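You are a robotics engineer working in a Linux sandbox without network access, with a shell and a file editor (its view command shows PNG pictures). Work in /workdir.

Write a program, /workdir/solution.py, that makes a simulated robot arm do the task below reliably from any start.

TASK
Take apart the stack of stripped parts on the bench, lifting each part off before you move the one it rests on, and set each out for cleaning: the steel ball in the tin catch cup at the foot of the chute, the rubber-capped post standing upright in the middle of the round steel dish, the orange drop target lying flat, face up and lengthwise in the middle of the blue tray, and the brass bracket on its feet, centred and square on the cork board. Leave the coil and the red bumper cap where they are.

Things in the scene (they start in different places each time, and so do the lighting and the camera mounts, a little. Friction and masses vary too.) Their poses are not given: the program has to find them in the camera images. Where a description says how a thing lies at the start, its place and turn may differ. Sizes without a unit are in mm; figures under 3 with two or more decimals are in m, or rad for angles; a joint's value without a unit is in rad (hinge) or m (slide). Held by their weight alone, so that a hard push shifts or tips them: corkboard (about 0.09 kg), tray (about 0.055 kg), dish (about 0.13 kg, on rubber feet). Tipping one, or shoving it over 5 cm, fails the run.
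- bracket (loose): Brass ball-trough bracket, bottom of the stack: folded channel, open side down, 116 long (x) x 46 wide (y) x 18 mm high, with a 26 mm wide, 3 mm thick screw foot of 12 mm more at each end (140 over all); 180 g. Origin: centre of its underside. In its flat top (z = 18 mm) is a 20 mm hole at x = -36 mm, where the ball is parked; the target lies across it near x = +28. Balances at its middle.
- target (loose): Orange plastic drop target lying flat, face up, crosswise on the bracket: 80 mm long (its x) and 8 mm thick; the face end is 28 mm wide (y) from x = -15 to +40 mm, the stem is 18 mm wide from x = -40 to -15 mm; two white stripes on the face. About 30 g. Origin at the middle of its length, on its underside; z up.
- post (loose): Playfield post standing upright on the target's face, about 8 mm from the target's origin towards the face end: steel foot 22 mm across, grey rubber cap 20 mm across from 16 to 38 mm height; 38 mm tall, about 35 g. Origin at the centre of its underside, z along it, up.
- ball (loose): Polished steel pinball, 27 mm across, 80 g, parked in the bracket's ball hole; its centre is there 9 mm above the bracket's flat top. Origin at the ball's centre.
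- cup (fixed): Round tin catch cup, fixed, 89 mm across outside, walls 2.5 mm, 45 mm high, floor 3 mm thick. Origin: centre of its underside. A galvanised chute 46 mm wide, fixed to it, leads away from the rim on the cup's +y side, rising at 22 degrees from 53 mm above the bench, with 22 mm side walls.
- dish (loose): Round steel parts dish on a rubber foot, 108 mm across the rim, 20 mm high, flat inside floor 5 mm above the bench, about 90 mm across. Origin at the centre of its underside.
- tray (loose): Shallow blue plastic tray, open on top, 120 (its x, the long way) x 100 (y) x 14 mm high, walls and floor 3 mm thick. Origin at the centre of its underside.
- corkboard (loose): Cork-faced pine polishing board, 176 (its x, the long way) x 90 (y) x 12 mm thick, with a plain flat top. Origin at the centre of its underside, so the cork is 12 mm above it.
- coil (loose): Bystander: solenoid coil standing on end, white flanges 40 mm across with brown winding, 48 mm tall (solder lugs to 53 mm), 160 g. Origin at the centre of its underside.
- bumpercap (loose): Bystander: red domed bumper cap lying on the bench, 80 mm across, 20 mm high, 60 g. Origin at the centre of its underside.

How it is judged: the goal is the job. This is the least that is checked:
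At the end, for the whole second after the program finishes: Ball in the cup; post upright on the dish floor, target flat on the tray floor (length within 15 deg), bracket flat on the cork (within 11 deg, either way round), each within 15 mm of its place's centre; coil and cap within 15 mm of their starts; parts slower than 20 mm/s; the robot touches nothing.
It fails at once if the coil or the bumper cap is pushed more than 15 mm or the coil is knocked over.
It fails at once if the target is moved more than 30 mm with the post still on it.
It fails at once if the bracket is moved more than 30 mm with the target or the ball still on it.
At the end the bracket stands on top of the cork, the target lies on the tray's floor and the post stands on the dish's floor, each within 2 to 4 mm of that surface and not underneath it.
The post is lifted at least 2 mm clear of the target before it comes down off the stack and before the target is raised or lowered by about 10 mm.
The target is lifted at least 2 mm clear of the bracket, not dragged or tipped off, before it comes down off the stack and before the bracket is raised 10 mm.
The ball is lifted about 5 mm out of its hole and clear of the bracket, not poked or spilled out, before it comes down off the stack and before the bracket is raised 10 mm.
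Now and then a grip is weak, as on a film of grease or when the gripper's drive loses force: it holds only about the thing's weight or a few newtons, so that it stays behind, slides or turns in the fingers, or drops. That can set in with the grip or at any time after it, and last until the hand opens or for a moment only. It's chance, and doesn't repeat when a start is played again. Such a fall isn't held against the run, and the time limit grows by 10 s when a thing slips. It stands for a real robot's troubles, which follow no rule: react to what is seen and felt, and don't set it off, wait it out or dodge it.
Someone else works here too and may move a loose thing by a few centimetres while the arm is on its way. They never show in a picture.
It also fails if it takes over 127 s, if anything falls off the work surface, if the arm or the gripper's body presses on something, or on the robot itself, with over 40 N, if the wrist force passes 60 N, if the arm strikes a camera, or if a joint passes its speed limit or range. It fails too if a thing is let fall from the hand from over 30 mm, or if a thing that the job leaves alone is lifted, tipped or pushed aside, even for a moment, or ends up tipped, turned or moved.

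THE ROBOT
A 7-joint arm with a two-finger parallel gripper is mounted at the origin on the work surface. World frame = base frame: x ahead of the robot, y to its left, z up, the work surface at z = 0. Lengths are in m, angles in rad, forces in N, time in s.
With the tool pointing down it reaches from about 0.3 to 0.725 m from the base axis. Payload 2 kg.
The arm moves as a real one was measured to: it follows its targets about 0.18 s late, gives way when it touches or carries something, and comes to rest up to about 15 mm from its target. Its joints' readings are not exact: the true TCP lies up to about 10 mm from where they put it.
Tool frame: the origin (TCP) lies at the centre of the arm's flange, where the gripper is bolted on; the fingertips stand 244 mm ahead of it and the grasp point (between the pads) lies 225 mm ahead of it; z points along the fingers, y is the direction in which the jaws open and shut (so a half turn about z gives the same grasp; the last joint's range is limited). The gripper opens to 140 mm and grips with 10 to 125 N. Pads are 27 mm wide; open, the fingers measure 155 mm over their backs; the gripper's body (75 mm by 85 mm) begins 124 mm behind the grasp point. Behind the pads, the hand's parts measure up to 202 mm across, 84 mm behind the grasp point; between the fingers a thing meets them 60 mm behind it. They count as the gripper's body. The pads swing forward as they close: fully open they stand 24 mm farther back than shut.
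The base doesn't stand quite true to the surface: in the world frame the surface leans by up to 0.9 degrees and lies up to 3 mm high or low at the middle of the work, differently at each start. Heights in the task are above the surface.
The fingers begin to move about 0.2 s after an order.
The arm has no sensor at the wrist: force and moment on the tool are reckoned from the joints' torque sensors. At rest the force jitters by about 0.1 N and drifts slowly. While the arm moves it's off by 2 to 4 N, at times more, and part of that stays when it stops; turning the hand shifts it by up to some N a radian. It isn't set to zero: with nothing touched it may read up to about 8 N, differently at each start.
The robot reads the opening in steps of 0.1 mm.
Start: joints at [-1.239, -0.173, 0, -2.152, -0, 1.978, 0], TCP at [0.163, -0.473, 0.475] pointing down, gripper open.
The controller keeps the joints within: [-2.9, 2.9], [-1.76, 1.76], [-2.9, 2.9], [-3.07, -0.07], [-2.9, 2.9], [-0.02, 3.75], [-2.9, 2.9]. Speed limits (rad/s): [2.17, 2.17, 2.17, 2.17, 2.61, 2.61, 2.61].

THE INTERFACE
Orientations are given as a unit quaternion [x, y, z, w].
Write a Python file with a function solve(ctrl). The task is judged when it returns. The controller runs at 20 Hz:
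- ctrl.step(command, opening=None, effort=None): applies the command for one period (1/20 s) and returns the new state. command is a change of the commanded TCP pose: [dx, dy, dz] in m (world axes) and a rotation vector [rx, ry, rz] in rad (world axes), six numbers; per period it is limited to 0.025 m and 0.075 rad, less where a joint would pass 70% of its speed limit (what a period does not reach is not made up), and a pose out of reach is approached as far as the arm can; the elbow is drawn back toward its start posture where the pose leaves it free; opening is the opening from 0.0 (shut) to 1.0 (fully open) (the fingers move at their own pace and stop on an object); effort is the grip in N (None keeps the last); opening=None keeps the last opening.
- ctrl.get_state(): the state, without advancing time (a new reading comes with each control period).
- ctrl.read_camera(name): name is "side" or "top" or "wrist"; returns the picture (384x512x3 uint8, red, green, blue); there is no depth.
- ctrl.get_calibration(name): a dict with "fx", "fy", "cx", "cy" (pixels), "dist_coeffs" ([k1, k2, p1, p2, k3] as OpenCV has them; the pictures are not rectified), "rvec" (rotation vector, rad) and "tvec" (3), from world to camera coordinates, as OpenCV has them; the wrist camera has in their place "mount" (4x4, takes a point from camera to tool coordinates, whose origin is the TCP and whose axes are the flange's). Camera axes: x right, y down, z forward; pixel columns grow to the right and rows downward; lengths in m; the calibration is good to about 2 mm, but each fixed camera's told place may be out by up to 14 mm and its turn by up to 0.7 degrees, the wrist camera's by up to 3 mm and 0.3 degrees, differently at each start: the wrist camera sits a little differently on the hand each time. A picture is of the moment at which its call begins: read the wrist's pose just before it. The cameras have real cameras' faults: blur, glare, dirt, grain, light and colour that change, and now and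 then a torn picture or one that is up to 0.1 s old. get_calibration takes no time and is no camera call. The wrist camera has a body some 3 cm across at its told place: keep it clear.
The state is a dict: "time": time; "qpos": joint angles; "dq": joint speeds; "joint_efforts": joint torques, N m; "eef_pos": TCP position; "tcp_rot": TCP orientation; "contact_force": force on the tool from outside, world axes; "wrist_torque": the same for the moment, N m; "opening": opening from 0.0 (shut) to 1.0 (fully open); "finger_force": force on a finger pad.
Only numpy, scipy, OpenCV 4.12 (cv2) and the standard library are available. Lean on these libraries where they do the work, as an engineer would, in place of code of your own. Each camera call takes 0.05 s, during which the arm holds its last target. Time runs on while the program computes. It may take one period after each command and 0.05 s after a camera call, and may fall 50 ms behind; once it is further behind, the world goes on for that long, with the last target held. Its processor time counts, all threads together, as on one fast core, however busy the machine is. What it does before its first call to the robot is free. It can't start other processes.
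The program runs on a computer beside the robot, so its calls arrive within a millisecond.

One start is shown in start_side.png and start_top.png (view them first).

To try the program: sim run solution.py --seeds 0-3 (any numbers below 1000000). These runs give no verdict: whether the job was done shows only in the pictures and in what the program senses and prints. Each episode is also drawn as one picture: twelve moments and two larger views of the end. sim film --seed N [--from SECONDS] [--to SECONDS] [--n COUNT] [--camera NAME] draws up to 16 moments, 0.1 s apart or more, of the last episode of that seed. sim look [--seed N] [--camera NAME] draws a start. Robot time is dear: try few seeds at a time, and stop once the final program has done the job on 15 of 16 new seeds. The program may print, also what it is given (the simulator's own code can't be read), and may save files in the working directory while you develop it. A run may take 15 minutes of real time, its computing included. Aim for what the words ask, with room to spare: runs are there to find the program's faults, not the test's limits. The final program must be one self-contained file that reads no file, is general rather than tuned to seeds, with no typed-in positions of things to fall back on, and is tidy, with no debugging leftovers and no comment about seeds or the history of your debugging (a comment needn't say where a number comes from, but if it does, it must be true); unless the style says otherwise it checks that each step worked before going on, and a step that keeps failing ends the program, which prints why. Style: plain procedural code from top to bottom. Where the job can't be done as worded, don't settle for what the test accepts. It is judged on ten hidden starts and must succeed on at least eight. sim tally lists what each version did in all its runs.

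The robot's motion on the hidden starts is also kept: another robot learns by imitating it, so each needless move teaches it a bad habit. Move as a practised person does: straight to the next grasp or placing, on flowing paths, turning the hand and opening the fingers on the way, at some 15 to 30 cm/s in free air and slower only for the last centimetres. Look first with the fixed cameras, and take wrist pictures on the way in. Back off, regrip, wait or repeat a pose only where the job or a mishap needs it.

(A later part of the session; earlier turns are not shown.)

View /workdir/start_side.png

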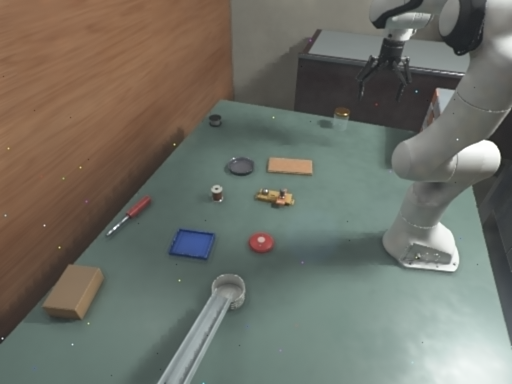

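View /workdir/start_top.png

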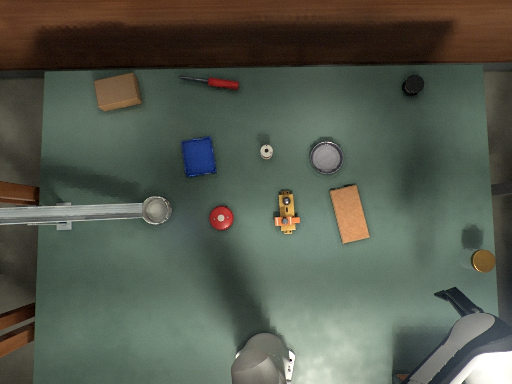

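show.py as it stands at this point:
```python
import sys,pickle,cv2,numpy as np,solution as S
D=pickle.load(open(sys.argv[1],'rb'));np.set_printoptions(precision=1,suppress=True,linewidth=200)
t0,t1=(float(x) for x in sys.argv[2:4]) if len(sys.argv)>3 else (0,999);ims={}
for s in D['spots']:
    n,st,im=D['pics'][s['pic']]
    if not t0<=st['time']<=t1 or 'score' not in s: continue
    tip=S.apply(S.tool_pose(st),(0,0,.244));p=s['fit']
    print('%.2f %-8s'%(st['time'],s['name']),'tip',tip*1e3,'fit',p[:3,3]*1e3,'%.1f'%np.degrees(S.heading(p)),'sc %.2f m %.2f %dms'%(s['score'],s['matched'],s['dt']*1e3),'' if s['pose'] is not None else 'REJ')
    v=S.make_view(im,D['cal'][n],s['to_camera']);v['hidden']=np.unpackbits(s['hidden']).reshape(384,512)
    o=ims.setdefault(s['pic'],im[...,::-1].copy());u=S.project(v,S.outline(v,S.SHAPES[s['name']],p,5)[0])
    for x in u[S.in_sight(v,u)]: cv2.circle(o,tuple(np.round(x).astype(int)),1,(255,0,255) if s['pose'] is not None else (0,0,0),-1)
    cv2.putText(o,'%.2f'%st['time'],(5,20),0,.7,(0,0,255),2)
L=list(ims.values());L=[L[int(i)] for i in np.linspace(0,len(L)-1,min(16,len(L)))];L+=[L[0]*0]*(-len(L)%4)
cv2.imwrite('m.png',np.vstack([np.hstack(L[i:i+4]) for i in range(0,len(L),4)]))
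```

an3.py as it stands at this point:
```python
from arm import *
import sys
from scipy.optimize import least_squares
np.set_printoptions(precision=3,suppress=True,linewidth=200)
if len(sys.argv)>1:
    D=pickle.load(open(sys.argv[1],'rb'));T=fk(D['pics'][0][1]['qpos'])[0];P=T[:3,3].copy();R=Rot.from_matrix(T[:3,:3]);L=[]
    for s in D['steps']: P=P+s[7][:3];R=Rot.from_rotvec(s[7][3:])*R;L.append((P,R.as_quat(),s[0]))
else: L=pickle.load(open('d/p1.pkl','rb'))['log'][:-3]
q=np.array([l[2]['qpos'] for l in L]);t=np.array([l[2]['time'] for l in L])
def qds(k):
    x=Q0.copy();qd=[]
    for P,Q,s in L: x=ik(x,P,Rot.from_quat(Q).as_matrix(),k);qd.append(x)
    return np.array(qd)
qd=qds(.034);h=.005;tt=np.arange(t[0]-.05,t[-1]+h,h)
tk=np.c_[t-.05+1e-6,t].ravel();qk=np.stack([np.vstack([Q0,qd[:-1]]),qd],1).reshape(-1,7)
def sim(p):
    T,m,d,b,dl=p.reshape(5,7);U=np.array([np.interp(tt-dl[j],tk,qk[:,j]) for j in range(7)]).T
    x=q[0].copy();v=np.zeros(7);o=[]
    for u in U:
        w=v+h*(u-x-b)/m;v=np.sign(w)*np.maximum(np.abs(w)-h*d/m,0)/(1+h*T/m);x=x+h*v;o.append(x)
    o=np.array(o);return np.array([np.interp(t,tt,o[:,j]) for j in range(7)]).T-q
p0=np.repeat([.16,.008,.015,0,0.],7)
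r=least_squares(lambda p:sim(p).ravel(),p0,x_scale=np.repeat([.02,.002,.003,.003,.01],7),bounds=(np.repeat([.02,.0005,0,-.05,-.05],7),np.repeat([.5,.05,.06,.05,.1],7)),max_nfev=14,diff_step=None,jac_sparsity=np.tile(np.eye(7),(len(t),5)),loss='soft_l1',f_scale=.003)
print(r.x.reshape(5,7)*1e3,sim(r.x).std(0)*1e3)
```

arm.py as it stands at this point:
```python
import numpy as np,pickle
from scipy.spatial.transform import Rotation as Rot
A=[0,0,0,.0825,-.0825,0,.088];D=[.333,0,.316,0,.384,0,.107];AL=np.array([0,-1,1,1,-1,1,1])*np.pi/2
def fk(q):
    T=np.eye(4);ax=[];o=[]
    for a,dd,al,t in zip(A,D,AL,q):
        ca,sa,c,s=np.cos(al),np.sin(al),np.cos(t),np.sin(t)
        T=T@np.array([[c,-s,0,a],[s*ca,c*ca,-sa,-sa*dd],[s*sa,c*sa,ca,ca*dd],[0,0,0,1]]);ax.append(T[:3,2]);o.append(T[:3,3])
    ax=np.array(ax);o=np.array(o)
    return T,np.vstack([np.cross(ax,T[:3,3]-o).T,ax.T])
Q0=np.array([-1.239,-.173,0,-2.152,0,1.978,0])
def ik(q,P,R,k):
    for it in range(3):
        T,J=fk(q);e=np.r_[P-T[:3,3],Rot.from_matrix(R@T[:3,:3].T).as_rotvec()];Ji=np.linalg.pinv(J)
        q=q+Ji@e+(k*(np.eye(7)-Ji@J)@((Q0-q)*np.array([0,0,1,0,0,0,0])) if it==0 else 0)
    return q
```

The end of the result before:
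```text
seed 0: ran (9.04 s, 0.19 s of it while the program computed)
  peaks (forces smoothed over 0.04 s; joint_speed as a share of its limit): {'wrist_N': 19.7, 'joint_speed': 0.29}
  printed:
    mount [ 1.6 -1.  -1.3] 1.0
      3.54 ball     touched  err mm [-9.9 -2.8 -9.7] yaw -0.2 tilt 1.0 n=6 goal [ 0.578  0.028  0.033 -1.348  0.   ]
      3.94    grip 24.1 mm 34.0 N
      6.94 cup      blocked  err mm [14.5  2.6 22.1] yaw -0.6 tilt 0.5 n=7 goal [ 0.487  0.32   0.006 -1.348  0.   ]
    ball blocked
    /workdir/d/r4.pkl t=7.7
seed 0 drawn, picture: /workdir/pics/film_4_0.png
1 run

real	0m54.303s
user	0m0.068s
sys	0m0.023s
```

```bash
cd /workdir; cat > tr.py <<'E'
import sys,pickle,numpy as np,solution as S
D=pickle.load(open(sys.argv[1],'rb'));np.set_printoptions(precision=1,suppress=True,linewidth=220,sign=' ');t0,t1=map(float,sys.argv[2:4])
for st,aim,ex,trim,boost,o,held,c in D['steps']:
    if t0<=st['time']<=t1: tip=S.apply(S.tool_pose(st),(0,0,.244));print('%.2f'%st['time'],'aim',aim[:3]*1e3,'tip',tip*1e3,'trim',trim[:3]*1e3,'boost',boost[:3]*1e3,'cmd',c[:3]*1e3,'F',st['contact_force'],'%.1f %.0f'%(st['opening']*140,st['finger_force']))
E
python3 tr.py d/r4.pkl 0 7.1; python3 show.py d/r4.pkl; python3 an3.py d/r4.pkl
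```

View /workdir/m.png

```text
0.49 aim [ 164.4 -471.4  231.4] tip [ 163.  -473.1  232. ] trim [ 0.  0.  0.] boost [ 4.7  3.8 -2.2] cmd [ 3.5  6.6 -2.8] F [ 2.1  2.  -4.2] 140.0 0
0.54 aim [ 167.2 -468.1  230.3] tip [ 163.1 -473.1  232. ] trim [ 0.  0. -0.] boost [ 7.3  5.  -2.6] cmd [ 4.   4.5 -1.6] F [ 1.5  1.5 -4. ] 140.0 0
0.59 aim [ 171.4 -463.   228.6] tip [ 163.6 -472.8  231.9] trim [ 0.  0. -0.] boost [ 8.9  6.3 -3. ] cmd [ 5.2  6.1 -2.1] F [ 1.5  2.5 -5.6] 140.0 0
0.64 aim [ 176.9 -456.3  226.4] tip [ 165.  -471.6  231.2] trim [ 0.  0. -0.] boost [10.4  8.1 -3.6] cmd [ 6.8  8.4 -2.8] F [ 0.9  1.6 -3.1] 140.0 0
0.69 aim [ 183.8 -447.9  223.6] tip [ 168.2 -469.1  229.9] trim [ 0.   0.1 -0. ] boost [11.8 10.2 -4. ] cmd [ 8.2 10.6 -3.3] F [-0.7  1.7 -4.3] 130.1 0
0.74 aim [ 191.6 -438.5  220.5] tip [ 173.2 -464.9  227.8] trim [ 0.1  0.1 -0. ] boost [12.7 12.4 -4.4] cmd [ 8.9 12.  -3.5] F [-0.2  1.1 -4.5] 117.7 0
0.79 aim [ 199.7 -428.7  217.3] tip [ 180.1 -458.9  225. ] trim [ 0.1  0.1 -0. ] boost [13.  14.4 -4.5] cmd [ 8.6 12.3 -3.3] F [ 0.7  1.4 -4. ] 105.2 0
0.84 aim [ 208.  -418.7  214.1] tip [ 188.6 -451.   221.7] trim [ 0.1  0.1 -0. ] boost [12.5 15.8 -4.4] cmd [ 7.9 11.9 -3.1] F [ 0.7  0.  -5.1] 92.7 0
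0.89 aim [ 216.3 -408.6  210.8] tip [ 198.3 -441.3  218.3] trim [ 0.1  0.2 -0. ] boost [11.  16.4 -4. ] cmd [ 7.  11.  -2.9] F [ 1.5  2.3 -6.7] 80.2 0
0.94 aim [ 224.6 -398.5  207.6] tip [ 208.4 -430.4  214.8] trim [ 0.1  0.2 -0. ] boost [ 8.9 16.  -3.6] cmd [ 6.3 10.  -2.9] F [ 2.1  0.6 -4.1] 67.7 0
0.99 aim [ 233.  -388.4  204.3] tip [ 218.2 -418.8  211.6] trim [ 0.1  0.2 -0. ] boost [ 6.7 15.  -3.3] cmd [ 5.9  9.1 -2.9] F [ 3.5  2.6 -5.5] 55.2 0
1.04 aim [ 241.3 -378.3  201.1] tip [ 227.3 -407.   208.7] trim [ 0.1  0.2 -0. ] boost [ 4.7 13.5 -3.3] cmd [ 6.1  8.5 -3.1] F [ 1.4  2.8 -4.5] 49.2 0
1.09 aim [ 249.7 -368.2  197.9] tip [ 235.3 -395.6  206. ] trim [ 0.1  0.2 -0. ] boost [ 3.3 11.9 -3.5] cmd [ 6.8  8.3 -3.4] F [ 2.6  2.5 -4.5] 49.0 0
1.14 aim [ 258.  -358.1  194.8] tip [ 242.3 -384.9  203.4] trim [ 0.1  0.2 -0. ] boost [ 2.9 10.7 -3.8] cmd [ 7.8  8.6 -3.6] F [ 2.5  2.6 -4.7] 49.0 0
1.19 aim [ 266.4 -348.   191.7] tip [ 248.8 -374.9  200.7] trim [ 0.1  0.2 -0. ] boost [ 3.3 10.  -4.4] cmd [ 8.7  9.1 -3.6] F [ 2.4  3.4 -4.6] 49.0 0
1.24 aim [ 274.7 -337.8  188.5] tip [ 255.2 -365.3  197.9] trim [ 0.1  0.3 -0. ] boost [ 4.3  9.9 -4.8] cmd [ 9.5  9.7 -3.6] F [ 0.7  3.  -3.8] 49.0 0
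1.29 aim [ 283.1 -327.7  185.5] tip [ 261.9 -356.   194.8] trim [ 0.1  0.3 -0.1] boost [ 5.5 10.2 -5.1] cmd [ 9.8 10.2 -3.4] F [ 0.2  1.2 -3.8] 49.0 0
1.34 aim [ 291.5 -317.6  182.4] tip [ 269.2 -346.6  191.4] trim [ 0.1  0.3 -0.1] boost [ 6.6 10.8 -5.3] cmd [ 9.6 10.6 -3.2] F [ 1.2  1.1 -4. ] 49.0 0
1.39 aim [ 299.9 -307.4  179.3] tip [ 277.4 -336.8  187.8] trim [ 0.1  0.3 -0.1] boost [ 7.1 11.3 -5.1] cmd [ 9.2 10.7 -2.9] F [ 1.3  2.9 -5.8] 49.0 0
1.44 aim [ 308.2 -297.3  176.3] tip [ 286.1 -326.7  184.1] trim [ 0.1  0.3 -0.1] boost [ 7.  11.6 -4.8] cmd [ 8.5 10.5 -2.7] F [ 2.7  1.8 -3.9] 49.0 0
1.49 aim [ 316.6 -287.1  173.3] tip [ 295.3 -316.2  180.4] trim [ 0.1  0.3 -0.1] boost [ 6.4 11.7 -4.3] cmd [ 7.9 10.3 -2.5] F [ 2.4  2.1 -4.6] 49.0 0
1.54 aim [ 325.  -277.   170.4] tip [ 304.6 -305.4  176.8] trim [ 0.1  0.3 -0.1] boost [ 5.5 11.4 -3.8] cmd [ 7.4  9.9 -2.5] F [ 1.8  1.5 -5.3] 49.0 0
1.59 aim [ 333.4 -266.8  167.5] tip [ 313.6 -294.5  173.5] trim [ 0.1  0.3 -0.1] boost [ 4.4 10.9 -3.4] cmd [ 7.3  9.7 -2.5] F [ 1.9  3.4 -4.6] 49.0 0
1.64 aim [ 341.8 -256.7  164.6] tip [ 322.2 -283.8  170.5] trim [ 0.1  0.3 -0.1] boost [ 3.5 10.3 -3.1] cmd [ 7.4  9.6 -2.6] F [ 4.   2.4 -4.3] 49.0 0
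1.69 aim [ 350.2 -246.5  161.7] tip [ 330.3 -273.3  167.7] trim [ 0.1  0.4 -0.1] boost [ 3.   9.8 -3. ] cmd [ 7.8  9.6 -2.8] F [ 1.1  2.  -5.2] 49.0 0
1.74 aim [ 358.6 -236.3  158.8] tip [ 338.  -263.1  165.1] trim [ 0.1  0.4 -0.1] boost [ 2.3 10.1 -5. ] cmd [ 8.4  9.4 -4.8] F [ 4.3  2.8 -5.1] 49.0 0
1.79 aim [ 367.  -226.1  156. ] tip [ 345.3 -253.1  162.7] trim [ 0.1  0.4 -0.1] boost [  0.6  12.9 -13.6] cmd [  9.5   8.6 -11.4] F [ 2.4  2.5 -5.2] 49.0 0
1.84 aim [ 375.4 -215.9  153.2] tip [ 352.1 -242.9  160.2] trim [ 0.1  0.4 -0.1] boost [  0.6  13.5 -15.6] cmd [ 9.2  9.8 -4.8] F [ 0.8  2.1 -4.1] 49.0 0
1.89 aim [ 383.8 -205.8  150.5] tip [ 358.2 -232.1  156.8] trim [ 0.1  0.4 -0.1] boost [  2.1  13.1 -15.4] cmd [ 9.8  9.8 -2.5] F [ 2.5  3.  -3.8] 49.0 0
1.94 aim [ 392.3 -195.6  147.8] tip [ 364.4 -221.2  152.8] trim [ 0.1  0.4 -0.1] boost [ 20.    3.4   1.8] cmd [ 18.8   6.   14.4] F [ 1.6  3.2 -4.5] 49.0 0
1.99 aim [ 400.7 -185.4  145.1] tip [ 372.  -211.2  149.2] trim [ 0.2  0.4 -0.1] boost [ 25.8   1.1   6.7] cmd [ 12.    9.3   2.1] F [ 1.3  2.6 -6.8] 49.0 0
2.04 aim [ 409.1 -175.1  142.4] tip [ 382.7 -203.3  147.5] trim [ 0.2  0.4 -0.1] boost [ 27.3   1.4   8. ] cmd [ 9.5 10.3 -1.4] F [ 1.3  2.9 -6.8] 49.0 0
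2.09 aim [ 417.6 -164.9  139.8] tip [ 395.2 -195.6  147.6] trim [ 0.2  0.4 -0.1] boost [ 26.    3.5   7.5] cmd [ 8.2 10.9 -3. ] F [ 1.3  2.8 -6.3] 49.0 0
2.14 aim [ 426.  -154.7  137.3] tip [ 407.6 -187.1  148.4] trim [ 0.2  0.4 -0.1] boost [ 23.    6.    5.7] cmd [ 7.4 11.  -4.4] F [ 2.5  2.4 -5.3] 49.0 0
2.19 aim [ 434.4 -144.5  134.7] tip [ 418.5 -177.1  148.8] trim [ 0.2  0.5 -0.1] boost [ 18.9   6.4   3.1] cmd [ 7.1 10.6 -5. ] F [ 2.8  1.3 -3.1] 49.0 0
2.24 aim [ 442.9 -134.3  132.3] tip [ 427.5 -165.9  148.1] trim [ 0.2  0.5 -0.1] boost [ 14.    2.5   0.7] cmd [ 7.2 10.  -4.9] F [ 2.9  2.2 -3.3] 49.0 0
2.29 aim [ 451.3 -124.   129.8] tip [ 435.  -154.   146.2] trim [ 0.2  0.5 -0.1] boost [13.   1.4 -1. ] cmd [ 8.1 10.2 -4.2] F [ 1.7  2.6 -3.9] 49.0 0
2.34 aim [ 459.8 -113.8  127.4] tip [ 441.1 -142.8  143.1] trim [ 0.2  0.5 -0.1] boost [13.7  0.5 -1.7] cmd [ 8.8 10.  -3.1] F [ 2.7  2.6 -5.5] 49.0 0
2.39 aim [ 468.3 -103.5  125.1] tip [ 446.9 -132.8  139.4] trim [ 0.2  0.5 -0.1] boost [15.6  0.2 -1.5] cmd [ 9.3 10.1 -2.2] F [ 1.3  2.4 -4.6] 49.0 0
2.44 aim [476.7 -93.3 122.8] tip [ 453.4 -123.3  135.6] trim [ 0.2  0.5 -0.2] boost [17.9  0.7 -0.7] cmd [ 9.4 10.3 -1.5] F [ 2.   2.7 -5.4] 49.0 0
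2.49 aim [485.2 -83.  120.5] tip [ 461.  -113.9  131.9] trim [ 0.2  0.5 -0.2] boost [ 19.8   1.7   0.4] cmd [ 9.3 10.6 -1.2] F [ 1.4  1.4 -6.5] 49.0 0
2.54 aim [493.7 -72.7 118.4] tip [ 469.7 -104.2  128.8] trim [ 0.2  0.6 -0.2] boost [ 20.9   2.9   1.4] cmd [ 9.1 10.7 -1.2] F [ 1.2  2.7 -5.6] 49.0 0
2.64 aim [510.7 -52.2 114.1] tip [488.  -83.9 124.3] trim [ 0.2  0.6 -0.2] boost [ 18.9   2.4   2.6] cmd [15.3 19.3 -3. ] F [ 3.9  3.6 -4. ] 49.0 0
2.69 aim [519.2 -42.  111.9] tip [495.9 -74.5 122.7] trim [ 0.2  0.6 -0.2] boost [ 18.5   3.5   2.4] cmd [ 8.8 11.2 -2.4] F [ 0.3  1.  -5.1] 49.0 0
2.79 aim [536.5 -21.6 107.7] tip [512.1 -55.4 120.1] trim [ 0.2  0.6 -0.2] boost [ 14.4   4.6   0.6] cmd [14.5 19.5 -5.5] F [ 2.7  3.1 -3.4] 49.0 0
2.84 aim [544.6 -12.  105. ] tip [519.5 -45.8 118.7] trim [ 0.2  0.6 -0.2] boost [ 18.7   5.8   0.5] cmd [11.6 13.  -3.4] F [ 0.9  1.  -5.3] 49.0 0
2.94 aim [ 559.3    5.3   97.2] tip [535.9 -25.9 115. ] trim [ 0.2  0.7 -0.3] boost [19.8  6.1 -0.3] cmd [15.2 17.4 -8.6] F [ 3.5  3.1 -3. ] 49.0 0
2.99 aim [ 565.4   12.5   92. ] tip [543.8 -15.6 112.6] trim [ 0.2  0.7 -0.3] boost [20.3  6.7 -1.5] cmd [ 6.5  7.4 -6.5] F [ 1.1  2.4 -5. ] 49.0 0
3.09 aim [ 572.9   21.4   76.4] tip [ 559.6    4.7  105.9] trim [ 0.3  0.7 -0.4] boost [18.7  4.5 -2.9] cmd [  6.    6.2 -17.1] F [ 1.8  4.  -4.2] 49.0 0
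3.14 aim [ 575.2   24.2   68.4] tip [ 566.    14.   101.2] trim [ 0.3  0.7 -0.5] boost [17.4 -1.  -5.5] cmd [  1.   -2.7 -10.6] F [ 1.4  1.8 -3.2] 49.0 0
3.24 aim [ 577.4   26.5   53.8] tip [ 576.1   25.8   86.7] trim [ 0.2  0.6 -0.6] boost [ -8.   -5.3 -25.5] cmd [ -8.8  -0.6 -23.3] F [ 2.8  4.1 -3.6] 49.0 0
3.29 aim [ 578.1   27.3   48.6] tip [ 577.7   28.2   77.4] trim [ 0.1  0.6 -0.8] boost [-12.9  -6.5 -28.4] cmd [ -7.3  -0.3 -19.9] F [ 4.   3.9 -2.6] 49.0 0
3.39 aim [ 578.2   27.5   43.9] tip [ 571.    26.7   52.5] trim [ 0.1  0.2 -1.3] boost [-10.8  -5.1 -22.6] cmd [-0.7  2.1  0.6] F [ 0.8  2.9 -5. ] 49.0 0
3.44 aim [ 578.2   27.7   41.8] tip [ 567.6   25.4   39.8] trim [ 0.3  0.1 -1.2] boost [ -7.2  -2.7 -15.8] cmd [ 0.7  2.6  4.9] F [ 1.   2.6 -4.8] 49.0 0
3.49 aim [ 578.1   27.8   40. ] tip [ 566.9   25.    29.9] trim [ 0.8  0.1 -0.6] boost [-0.5 -1.  -3.5] cmd [  1.9   2.9  11.1] F [ 1.   2.9 -6.8] 49.0 0
3.54 aim [ 578.    27.9   39.1] tip [ 567.9   25.4   23.7] trim [ 1.7  0.2  1. ] boost [ 12.3   0.5  16.4] cmd [  5.1   3.2  20.3] F [-7.2  1.4 22.3] 49.0 21
3.59 aim [ 578.    27.9   23.7] tip [ 572.3   25.7   25.5] trim [ 2.8  0.3  1. ] boost [ 5.6 -0.  -3.3] cmd [ -1.7   0.1 -24.8] F [ 2.7  2.7 -7.6] 49.0 0
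3.64 aim [ 578.    27.9   23.7] tip [ 577.7   26.8   29.5] trim [ 3.4  0.5  0.8] boost [ -0.2   0.5 -10. ] cmd [ -2.6   0.5 -17. ] F [ 2.7  2.2 -4.3] 49.0 0
3.69 aim [ 578.    27.9   23.7] tip [ 581.7   28.2   32. ] trim [ 3.4  0.5  0.1] boost [ -6.7   0.5 -17.1] cmd [-2.  -0.7 -7.7] F [ 1.8  2.8 -2.5] 49.0 0
3.74 aim [ 578.    27.9   23.7] tip [ 582.9   29.7   31. ] trim [ 3.   0.5 -0.9] boost [-11.   -0.6 -20.3] cmd [-1.2 -2.  -4.1] F [ 2.1  3.6 -3.1] 49.0 0
3.79 aim [ 578.    27.9   23.7] tip [ 580.6   31.2   27. ] trim [ 2.4  0.2 -1.7] boost [-16.   -2.7 -20.4] cmd [-1.1 -4.  -1. ] F [ 2.5  2.7 -3.1] 39.1 0
3.84 aim [ 578.    27.9   23.7] tip [ 579.8   32.3   24.2] trim [ 2.1 -0.2 -2.1] boost [-12.   -2.4 -12.9] cmd [ 3.2 -3.7  7.2] F [ 5.8  4.7  0.6] 26.8 1
3.89 aim [ 578.    27.9   23.7] tip [ 580.4   32.2   24.4] trim [ 1.9 -0.7 -2.2] boost [-8.1 -3.7 -3.4] cmd [ 2.  -2.2  9.4] F [ 1.   5.   7.9] 24.1 37
3.94 aim [ 578.    27.9   23.7] tip [ 580.5   32.2   24.5] trim [ 1.6 -1.2 -2.2] boost [-9.8 -3.5 -3.2] cmd [-1.1 -0.7  0.2] F [ 1.2  5.4  2.7] 24.1 34
3.99 aim [ 578.    27.9   25.9] tip [ 580.5   31.6   24.6] trim [ 1.5 -1.4 -2.3] boost [ 1.6 -3.4  9.5] cmd [  5.5   0.6  15. ] F [ 1.3  5.8  3.3] 24.1 34
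4.04 aim [ 578.    27.9   30.4] tip [ 580.7   30.5   24.9] trim [ 1.4 -1.5 -2.3] boost [ 7.4 -3.  14.7] cmd [ 3.1  0.6  9.6] F [ 1.6  5.2 -4.3] 24.1 31
4.09 aim [ 578.    27.9   37.2] tip [ 581.1   28.5   25.4] trim [ 1.4 -1.5 -2.3] boost [ 9.  -2.2 17.2] cmd [ 0.8  1.2  9.2] F [ 1.3  4.6 -6.6] 24.1 30
4.14 aim [ 578.    27.9   45.9] tip [ 582.5   26.2   27.3] trim [ 1.4 -1.5 -2.2] boost [ 9.1 -0.7 19.6] cmd [-0.1  1.7 11.1] F [ 1.5  3.6 -6.6] 24.1 30
4.19 aim [ 578.    27.9   55.4] tip [ 584.6   24.3   31. ] trim [ 1.4 -1.5 -2.2] boost [  8.1   1.1  22.1] cmd [-0.8  1.8 12.1] F [ 1.4  2.7 -7.9] 24.1 30
4.24 aim [ 578.    27.9   65.2] tip [ 586.5   23.1   37. ] trim [ 1.4 -1.5 -2.2] boost [  6.4   2.8  24.4] cmd [-1.3  1.6 12.1] F [ 2.4  1.  -6.9] 24.1 30
4.29 aim [ 578.    27.9   75.1] tip [ 588.1   22.9   45.2] trim [ 1.3 -1.4 -2.1] boost [  4.6   4.1  25.8] cmd [-1.5  1.1 11.4] F [ 2.6  2.1 -7.7] 24.1 30
4.34 aim [ 578.    27.9   85. ] tip [ 589.    23.5   55.4] trim [ 1.3 -1.4 -2.1] boost [  3.1   4.6  26.2] cmd [-1.4  0.4 10.4] F [ 1.4  1.7 -8.3] 24.1 30
4.39 aim [ 578.    27.9   95. ] tip [ 589.3   24.8   67.1] trim [ 1.3 -1.4 -2.1] boost [  2.    4.5  25.4] cmd [-1.1 -0.3  9.2] F [ 2.6  2.8 -7. ] 24.1 30
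4.44 aim [ 578.    27.9  104.7] tip [ 589.    26.3   79.7] trim [ 1.2 -1.4 -2. ] boost [  1.3   4.   23.6] cmd [-0.7 -0.8  7.9] F [ 3.   0.9 -6.2] 24.1 30
4.49 aim [ 578.    27.9  112.9] tip [ 588.3   27.6   92.4] trim [ 1.2 -1.4 -2. ] boost [  1.1   3.2  21.3] cmd [-0.2 -1.   5.9] F [ 3.4  2.1 -5.2] 24.1 30
4.54 aim [ 577.6   29.5  119.6] tip [ 587.3   28.4  104.4] trim [ 1.1 -1.4 -2. ] boost [  0.3   3.1  17.8] cmd [-0.7  1.1  3.2] F [ 2.2  4.3 -5.2] 24.1 30
4.59 aim [ 576.6   33.   125.3] tip [ 586.1   28.8  115.1] trim [ 1.  -1.4 -2. ] boost [-15.9   6.4   1. ] cmd [ -9.5   6.7 -11.1] F [ 1.5  2.8 -4.3] 24.1 30
4.64 aim [ 575.    38.6  130.3] tip [ 583.9   29.2  123.3] trim [ 1.  -1.4 -2.1] boost [-22.9   7.7  -8.2] cmd [-4.9  6.7 -4.4] F [ 3.   0.7 -3.7] 24.1 30
4.69 aim [ 572.9   46.2  134.4] tip [ 579.2   30.8  127.9] trim [ 0.9 -1.4 -2.1] boost [-23.    9.6 -10.7] cmd [-1.8  9.2  1.5] F [ 3.2  1.8 -2.1] 24.1 30
4.74 aim [ 570.2   55.5  137.2] tip [ 573.3   34.3  129. ] trim [ 0.9 -1.3 -2.1] boost [-20.6  11.7 -10.2] cmd [-1.7 11.7  3.5] F [ 2.2  0.2 -5. ] 24.1 30
4.79 aim [ 567.    66.7  138.7] tip [ 568.2   40.   127.9] trim [ 0.9 -1.3 -2.1] boost [-6.2 14.7 -4.6] cmd [  1.1  14.    7.2] F [ 0.4  1.4 -6. ] 24.1 30
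4.84 aim [ 563.6   78.9  139.3] tip [ 565.2   47.9  126.4] trim [ 0.9 -1.3 -2.1] boost [-1.4 16.4 -0.3] cmd [-2.5 14.5  4.8] F [ 1.8  0.6 -5.8] 24.1 30
4.89 aim [ 560.    91.6  139.4] tip [ 564.8   57.8  126. ] trim [ 1.  -1.3 -2.1] boost [-0.5 17.1  3.3] cmd [-4.1 14.2  3.7] F [ 1.6  2.  -7.2] 24.1 30
4.94 aim [ 556.3  104.4  139.3] tip [ 566.    69.7  127. ] trim [ 1.  -1.3 -2.1] boost [-2.1 17.2  5.5] cmd [-5.1 13.4  2.2] F [ 1.   1.3 -7. ] 24.1 30
4.99 aim [ 552.6  117.4  139.2] tip [ 566.6   83.3  129. ] trim [ 0.9 -1.2 -2.1] boost [-5.5 16.4  6.1] cmd [-5.7 12.3  0.5] F [ 2.8  2.3 -6. ] 24.1 30
5.04 aim [ 549.   130.3  139. ] tip [ 565.5   98.   131.6] trim [ 0.9 -1.2 -2.1] boost [-9.1 14.4  5.4] cmd [-5.5 11.3 -0.9] F [ 3.8  1.6 -5. ] 24.1 30
5.09 aim [ 545.3  143.3  138.9] tip [ 563.   113.   134.3] trim [ 0.9 -1.2 -2.1] boost [-12.6  11.4   3.5] cmd [-5.1 10.5 -2. ] F [ 2.6  2.3 -5.8] 24.1 30
5.14 aim [ 541.6  156.3  138.7] tip [ 559.1  127.6  136.5] trim [ 0.9 -1.2 -2. ] boost [-16.1   7.4   0.9] cmd [-4.6 10.2 -2.7] F [ 2.7  1.7 -6.2] 24.1 30
5.19 aim [ 537.9  169.3  138.5] tip [ 553.9  141.1  137.7] trim [ 0.9 -1.2 -2. ] boost [-18.9   2.4  -1.7] cmd [-4.  10.3 -2.8] F [ 3.   2.1 -3.3] 24.1 30
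5.24 aim [ 534.2  182.3  138.3] tip [ 547.2  153.2  137.6] trim [ 0.9 -1.2 -2. ] boost [-19.4  -1.5  -3.3] cmd [-3.  11.1 -1.9] F [ 2.7  3.8 -6.2] 24.1 30
5.34 aim [ 526.8  208.2  138. ] tip [ 532.7  173.5  134.8] trim [ 0.9 -1.2 -2. ] boost [ 0.9  0.9  1.2] cmd [  5.8  23.9   3.9] F [ 0.8  4.6 -4.3] 24.1 30
5.39 aim [ 523.2  221.2  137.8] tip [ 527.7  182.2  133.3] trim [ 0.9 -1.2 -2. ] boost [ 13.4   6.7   6.3] cmd [  3.5  18.2   5.1] F [ 2.4  1.3 -7.7] 24.1 30
5.49 aim [ 515.8  247.2  137.5] tip [ 525.4  202.6  134.8] trim [ 0.9 -1.2 -2. ] boost [ 11.    9.2   6.5] cmd [-6.3 24.1  0. ] F [ 2.4  1.8 -6. ] 24.1 30
5.54 aim [ 512.1  260.2  137.4] tip [ 525.3  213.9  136.9] trim [ 0.9 -1.2 -2. ] boost [  3.9  10.5   4.5] cmd [-7.8 21.6 -2.1] F [ 2.8  1.1 -6.3] 24.1 30
5.64 aim [ 504.8  285.8  137.2] tip [ 520.7  240.2  140. ] trim [ 0.9 -1.1 -2. ] boost [-0.9 10.9  1.3] cmd [-8.  23.4 -3. ] F [ 2.4  2.4 -5.1] 24.1 30
5.69 aim [ 501.8  296.6  137.1] tip [ 516.1  254.3  140.3] trim [ 0.8 -1.1 -2. ] boost [-2.3 11.5 -0.1] cmd [-5.3 15.8 -2. ] F [ 2.7  1.1 -5.2] 24.1 30
5.79 aim [ 497.   313.5  136.9] tip [ 503.7  283.2  138.5] trim [ 0.8 -1.  -2. ] boost [ 0.3  7.7 -0.3] cmd [-3.1 13.  -0.3] F [ 2.5  4.2 -6.1] 24.1 30
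5.84 aim [ 494.8  319.7  136.9] tip [ 497.8  296.4  136.9] trim [ 0.8 -1.  -2.1] boost [ 3.   5.3  0.5] cmd [-0.6  3.5  0.8] F [ 2.9  3.2 -5. ] 24.1 30
5.94 aim [ 491.   327.2  129.3] tip [ 490.6  316.9  134.4] trim [ 0.9 -1.  -2. ] boost [ -1.7  -3.7 -13.5] cmd [ -7.5  -1.2 -21.6] F [ 2.   3.7 -6.5] 24.1 30
5.99 aim [ 489.5  329.4  123.9] tip [ 488.3  323.1  132.8] trim [ 1.  -1.1 -2. ] boost [ -1.6  -8.1 -16.8] cmd [-1.2 -1.9 -8.7] F [ 2.7  6.3 -3. ] 24.1 30
6.09 aim [ 488.2  327.9  107.6] tip [ 483.9  326.6  123.9] trim [ 1.1 -1.1 -2. ] boost [  2.2 -13.  -17.7] cmd [  1.7  -6.9 -17.2] F [ 1.8  4.  -6.8] 24.1 30
6.14 aim [ 488.   326.2   98.3] tip [ 483.4  325.8  117.6] trim [ 1.1 -1.2 -2. ] boost [  3.  -13.1 -18.8] cmd [ -0.2  -2.4 -10.3] F [ 2.   4.6 -2.5] 24.1 30
6.24 aim [ 488.1  322.4   78.9] tip [ 486.8  320.6  100.4] trim [ 1.1 -1.1 -2. ] boost [  0.7 -10.  -17.7] cmd [ -3.   -1.  -18.4] F [ 1.4  3.6 -6.4] 24.1 30
6.29 aim [ 488.2  321.    69. ] tip [ 488.4  317.3   90.6] trim [ 1.2 -1.1 -2. ] boost [ -2.9  -6.1 -17.7] cmd [-3.5  2.3 -9.8] F [ 2.8  3.3 -3.4] 24.1 30
6.39 aim [ 488.2  318.9   49.1] tip [ 489.6  312.9   69.2] trim [ 1.1 -1.1 -2. ] boost [ -7.3  -1.3 -14.8] cmd [ -4.2   2.8 -17.1] F [ 2.9  0.8 -6.7] 24.1 30
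6.44 aim [ 488.2  318.3   41.2] tip [ 488.2  312.3   58.8] trim [ 1.1 -1.  -2. ] boost [ -8.5  -0.1 -14.2] cmd [-1.2  0.7 -7.3] F [ 3.1  2.2 -5.6] 24.1 30
6.54 aim [ 488.   317.5   28.5] tip [ 483.9  314.1   39.2] trim [ 1.2 -0.9 -1.9] boost [ -7.3  -0.9 -11.4] cmd [ 0.7 -1.4 -9.7] F [ 1.9  2.9 -6. ] 24.1 30
6.59 aim [ 487.9  317.6   24.1] tip [ 481.2  315.6   30.9] trim [ 1.2 -0.8 -1.7] boost [ -5.7  -2.3 -10.1] cmd [ 1.2 -1.3 -3. ] F [ 1.7  2.5 -5.2] 24.1 30
6.69 aim [ 487.6  317.9   19.7] tip [ 478.6  317.5   18. ] trim [ 2.  -0.7 -0.7] boost [ 9.2  1.4  1.8] cmd [ 9.8  0.8  8.5] F [ 2.7  3.7 -7.1] 24.1 30
6.74 aim [ 487.4  318.2   18.7] tip [ 479.5  318.    16.1] trim [ 2.8 -0.7  0.4] boost [ 26.3   8.   22.4] cmd [  8.8   2.5  20.1] F [-0.   3.4 -4.2] 24.1 30
6.79 aim [ 487.3  318.6   18.2] tip [ 483.8  319.4   17.7] trim [ 3.6 -0.6  1.5] boost [ 26.3   8.   25.2] cmd [ 1.  -0.1  3.4] F [-1.1  2.7 -7.5] 24.1 30
6.84 aim [ 487.3  318.8   17.9] tip [ 491.2  321.7   21. ] trim [ 4.  -0.8  2.2] boost [ 15.6   2.6  19.1] cmd [-3.8 -1.3 -5.3] F [ 0.9  3.2 -7.9] 24.1 30
6.89 aim [ 487.2  319.1   17. ] tip [ 498.2  323.    25.5] trim [ 3.7 -1.1  2.3] boost [-8.9 -8.4 -6.1] cmd [-10.6  -3.  -22.3] F [ 2.3  2.9 -3.3] 24.1 30
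6.94 aim [ 487.2  319.2   16. ] tip [ 501.6  322.3   28.5] trim [ 2.7 -1.4  1.8] boost [-25.7 -14.2 -21.1] cmd [-11.7  -2.1 -20.3] F [ 4.8  3.1 -1.6] 24.1 30
6.99 aim [ 487.2  319.2   30.7] tip [ 498.4  318.7   26.9] trim [ 2.1 -1.6  1.8] boost [-26.5  -9.9  -5.7] cmd [-1.2 -0.1 24.9] F [ 5.1  2.9 -3. ] 24.1 30
7.04 aim [ 487.2  319.2   35.2] tip [ 490.6  314.2   22. ] trim [ 2.  -1.6  1.9] boost [-20.4  -4.8   1.5] cmd [  2.7   1.8  17.3] F [ 2.2  2.2 -5.1] 24.1 30
7.09 aim [ 487.2  319.2   42. ] tip [ 482.5  311.3   18.2] trim [ 1.9 -1.5  1.9] boost [  1.5   7.6  19.7] cmd [ 10.8   4.8  21.9] F [-0.3  2.6 -8.2] 24.1 30
2.54 bracket  tip [ 469.7 -104.2  128.8] fit [574.8 -11.7  10.4] -91.6 sc 0.77 m 0.83 38ms 
2.54 ball     tip [ 469.7 -104.2  128.8] fit [574.4  23.   37.4] -89.6 sc 0.81 m 0.86 16ms 
2.69 bracket  tip [495.9 -74.5 122.7] fit [575.4 -10.7  11.8] -91.6 sc 0.84 m 0.82 35ms 
2.69 ball     tip [495.9 -74.5 122.7] fit [575.   24.1  38.8] -94.8 sc 0.88 m 0.87 16ms 
2.84 bracket  tip [519.5 -45.8 118.7] fit [576.4  -9.6  11.9] -91.5 sc 0.61 m 0.88 35ms 
2.84 ball     tip [519.5 -45.8 118.7] fit [576.2  24.9  38.9] -91.1 sc 0.91 m 0.86 15ms 
2.99 bracket  tip [543.8 -15.6 112.6] fit [576.7  -8.5  14.9] -91.8 sc 0.69 m 0.87 34ms 
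2.99 ball     tip [543.8 -15.6 112.6] fit [576.7  26.   41.9] -93.1 sc 0.90 m 0.80 11ms 
3.14 bracket  tip [566.   14.  101.2] fit [586.6   6.3  11.4] -91.7 sc 0.45 m 0.82 32ms 
3.14 ball     tip [566.   14.  101.2] fit [586.6  41.9  38.4] -91.8 sc 0.93 m 0.76 15ms 
3.29 bracket  tip [577.7  28.2  77.4] fit [577.7  -7.5  12.9] -91.4 sc 0.58 m 0.83 24ms 
3.29 ball     tip [577.7  28.2  77.4] fit [578.7  29.   39.9] -89.2 sc 0.82 m 1.00 8ms 
5.69 cup      tip [516.1 254.3 140.3] fit [489.7 315.   10.6] -3.0 sc 0.48 m 0.72 83ms 
5.84 cup      tip [497.8 296.4 136.9] fit [490.1 312.9   5.6] -3.6 sc 0.54 m 0.68 75ms 
5.99 cup      tip [488.3 323.1 132.8] fit [488.9 314.1   4. ] -4.7 sc 0.57 m 0.69 69ms 
6.14 cup      tip [483.4 325.8 117.6] fit [488.6 314.1  -0.9] -4.9 sc 0.55 m 0.71 75ms 
6.29 cup      tip [488.4 317.3  90.6] fit [487.9 315.5   4.2] -5.0 sc 0.54 m 0.76 84ms 
6.44 cup      tip [488.2 312.3  58.8] fit [487.3 316.4   4.6] -4.8 sc 0.46 m 0.74 78ms 
6.59 cup      tip [481.2 315.6  30.9] fit [487.8 318.1   6.6] -4.2 sc 0.42 m 0.72 87ms 
[[272.337 213.519 130.616 198.534 204.552 128.145 154.988]
 [ 21.885  16.955   2.124   1.16   13.241  13.662  10.038]
 [  3.04   17.436   6.377   7.171  30.555  21.386  37.511]
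 [-39.933 -10.889  32.474  -7.597 -12.815   2.206   6.378]
 [-49.841  37.321 -49.874  94.437 -49.989  38.548 -16.946]] [15.824 14.972 12.384 10.061  4.422 10.337  8.591]
```

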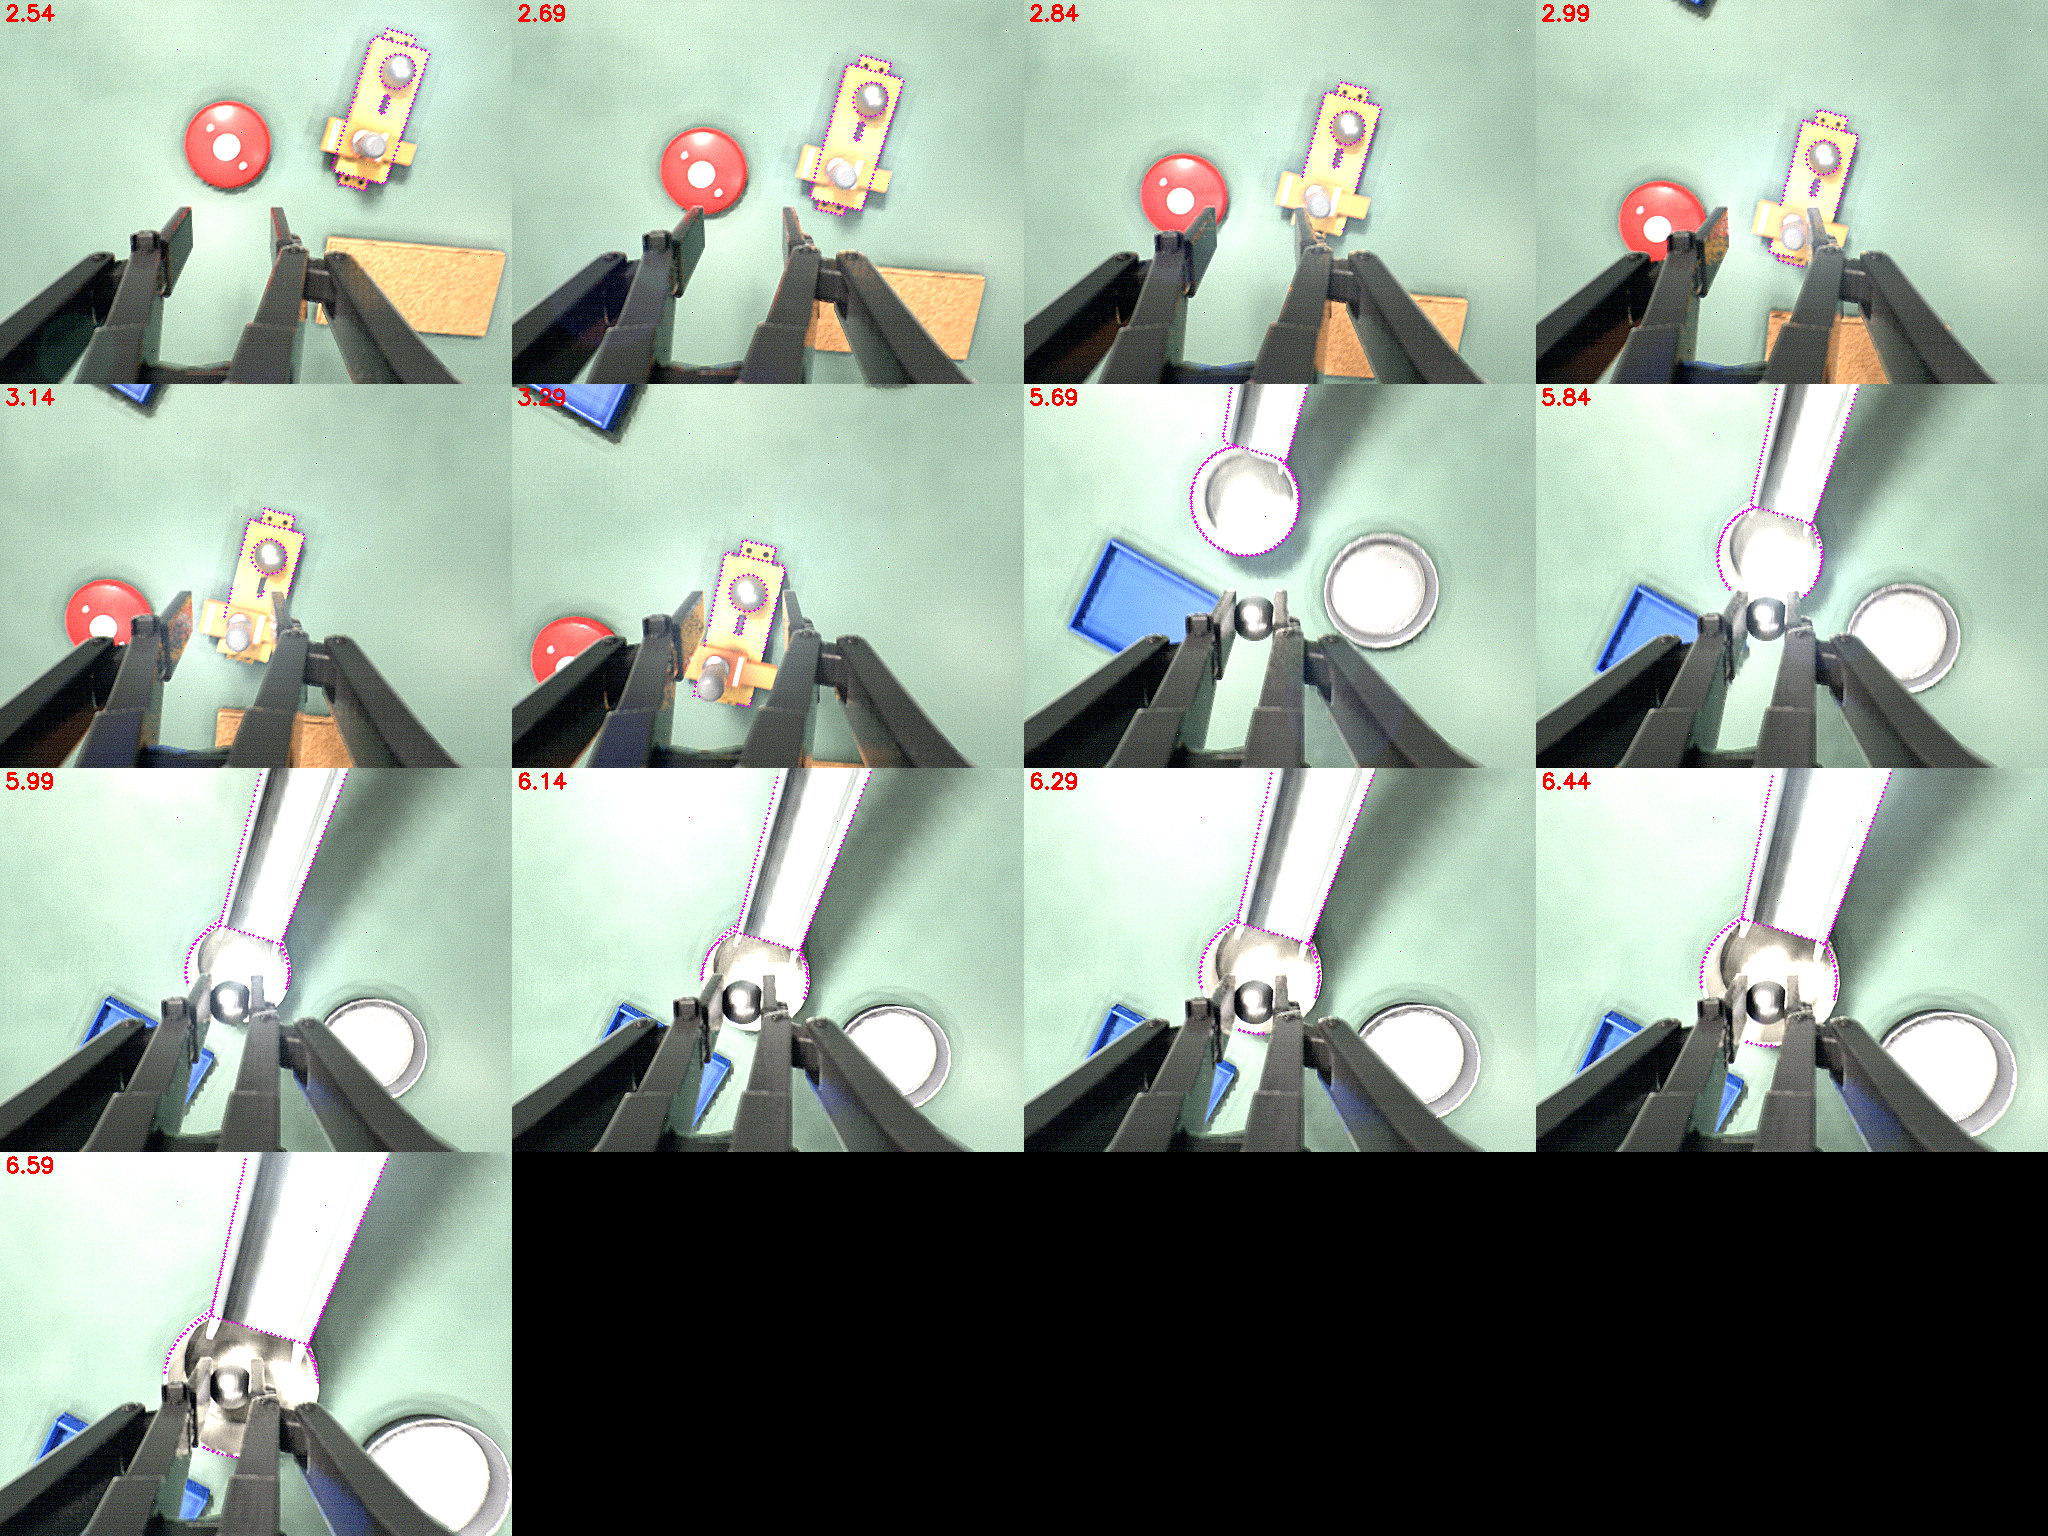

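```bash
cd /workdir; cat >> arm.py <<'E'
MASS=[4.97,.647,3.229,3.588,1.226,1.667,.736+1.3]
COM=np.array([[.004,.002,-.05],[-.003,-.029,.003],[.028,.039,-.067],[-.053,.104,.027],[-.012,.041,-.038],[.06,-.014,-.01],[0,0,.14-.107]])
INE=np.array([[.7,.7,.009],[.008,.028,.026],[.037,.036,.011],[.026,.02,.028],[.036,.029,.009],[.002,.004,.005],[.02,.02,.006]])
def mass(q):
    T=np.eye(4);ax=[];o=[];M=np.zeros((7,7))
    for i,(a,dd,al,t) in enumerate(zip(A,D,AL,q)):
        ca,sa,c,s=np.cos(al),np.sin(al),np.cos(t),np.sin(t)
        T=T@np.array([[c,-s,0,a],[s*ca,c*ca,-sa,-sa*dd],[s*sa,c*sa,ca,ca*dd],[0,0,0,1]]);ax.append(T[:3,2]);o.append(T[:3,3])
        p=T[:3,:3]@COM[i]+T[:3,3];Jv=np.cross(ax,p-np.array(o));Jw=np.array(ax)@T[:3,:3]
        M[:i+1,:i+1]+=MASS[i]*Jv@Jv.T+Jw*INE[i]@Jw.T
    return M
E
cat > an4.py <<'E'
from arm import *
import sys
from scipy.optimize import least_squares
np.set_printoptions(precision=3,suppress=True,linewidth=200)
def load(f):
    Dd=pickle.load(open(f,'rb'))
    if 'log' in Dd: L=Dd['log'][:-3]
    else:
        T=fk(Q0)[0];P=T[:3,3].copy();R=Rot.from_matrix(T[:3,:3]);L=[]
        for s in Dd['steps']: P=P+s[7][:3];R=Rot.from_rotvec(s[7][3:])*R;L.append((P,R.as_quat(),s[0]))
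    q=np.array([l[2]['qpos'] for l in L]);t=np.array([l[2]['time'] for l in L]);x=Q0.copy();qd=[]
    for P,Q,s in L: x=ik(x,P,Rot.from_quat(Q).as_matrix(),.034);qd.append(x)
    F=np.array([l[2]['contact_force'][2] for l in L])
    return dict(t=t,q=q,qd=np.array(qd),J=np.array([fk(x)[1] for x in q]),M=np.array([mass(x) for x in q]),ok=np.convolve(F>3,np.r_[np.zeros(8),np.ones(9)],'same')==0)
h=.01
# p: delay, kx,kr,kxd,krd, kq7, kd7, f7, armature, bias7
def sim(P,d):
    t,q,qd=d['t'],d['q'],d['qd'];tt=np.arange(t[0]-.05,t[-1]+h,h);B=len(P)
    tk=np.c_[t-.05+1e-6,t].ravel();qk=np.stack([np.vstack([Q0,qd[:-1]]),qd],1).reshape(-1,7)
    U=np.array([[np.interp(tt-p[0],tk,qk[:,j]) for j in range(7)] for p in P]).transpose(2,0,1)
    x=np.tile(q[0],(B,1));v=x*0;o=[];I=np.eye(7);idx=np.minimum(np.searchsorted(t,tt),len(t)-1)
    for u,i in zip(U,idx):
        J=d['J'][i];a,b=J[:3].T@J[:3],J[3:].T@J[3:]
        K=P[:,1,None,None]*a+P[:,2,None,None]*b+P[:,5:12,None]*I;C=P[:,3,None,None]*a+P[:,4,None,None]*b+P[:,12:19,None]*I;M=d['M'][i]+P[:,26,None,None]*I
        rhs=(M@v[...,None])[...,0]+h*((K@(u-x)[...,None])[...,0]+P[:,27:34]);w=v
        for it in range(3): w=np.linalg.solve(M+h*(C+(P[:,19:26]/np.sqrt(w*w+.004**2))[...,None]*I),rhs[...,None])[...,0]
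        v=w;x=x+h*v;o.append(x)
    o=np.array(o);k=np.clip(np.round((t-tt[0])/h).astype(int)-1,0,len(o)-1);e=o[k]-q[:,None]
    tip=np.einsum('nij,nbj->nbi',d['J'],e)
    return np.concatenate([tip[...,:3],tip[...,3:]*.25,e[...,2:3]*.05],-1).transpose(1,0,2)*d['ok'][None,:,None]*1e3
if __name__=='__main__':
    DS=[load(f) for f in sys.argv[1:]]
    p0=np.r_[.02,750,15,37,2,40,30,50,25,35,25,10,4,6,5,5,3,2,1,[1.]*7,.1,[0]*7];sc=np.r_[.02,p0[1:27]*.7,[.5]*7]
    def R(P): return np.hstack([sim(P,d).reshape(len(P),-1) for d in DS]+[(P-p0)/sc*2])
    def jac(p): r=R(np.vstack([p,p+np.diag(sc*.02)]));return ((r[1:]-r[0])/(sc*.02)[:,None]).T
    r=least_squares(lambda p:R(p[None])[0],p0,jac,x_scale=sc,bounds=(np.r_[-.05,np.zeros(26),[-9]*7],np.inf),max_nfev=30,loss='soft_l1');p=r.x
    print(p[:5],p[5:26].reshape(3,7),p[26:],sep='\n');[print(sim(p[None],d)[0].std(0)) for d in DS];np.save('d/armp.npy',p)
E
time OMP_NUM_THREADS=1 python3 an4.py d/p1.pkl d/r4.pkl
```

```text
[  0.053 455.51   18.249  45.072   2.513]
[[52.819 26.431 63.974 27.515 44.809 23.783 10.518]
 [ 6.612  6.205  4.867  5.982  4.662  2.243  1.453]
 [ 0.763  1.231  0.797  1.489  1.375  0.477  0.702]]
[ 0.023  0.38   0.438 -0.542  0.262  0.056 -0.083  0.115]
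[0.441 0.595 0.433 0.46  0.327 0.753 0.348]
[0.53  0.739 1.252 0.424 0.332 0.418 0.934]

real	0m28.930s
user	0m28.605s
sys	0m0.261s
```

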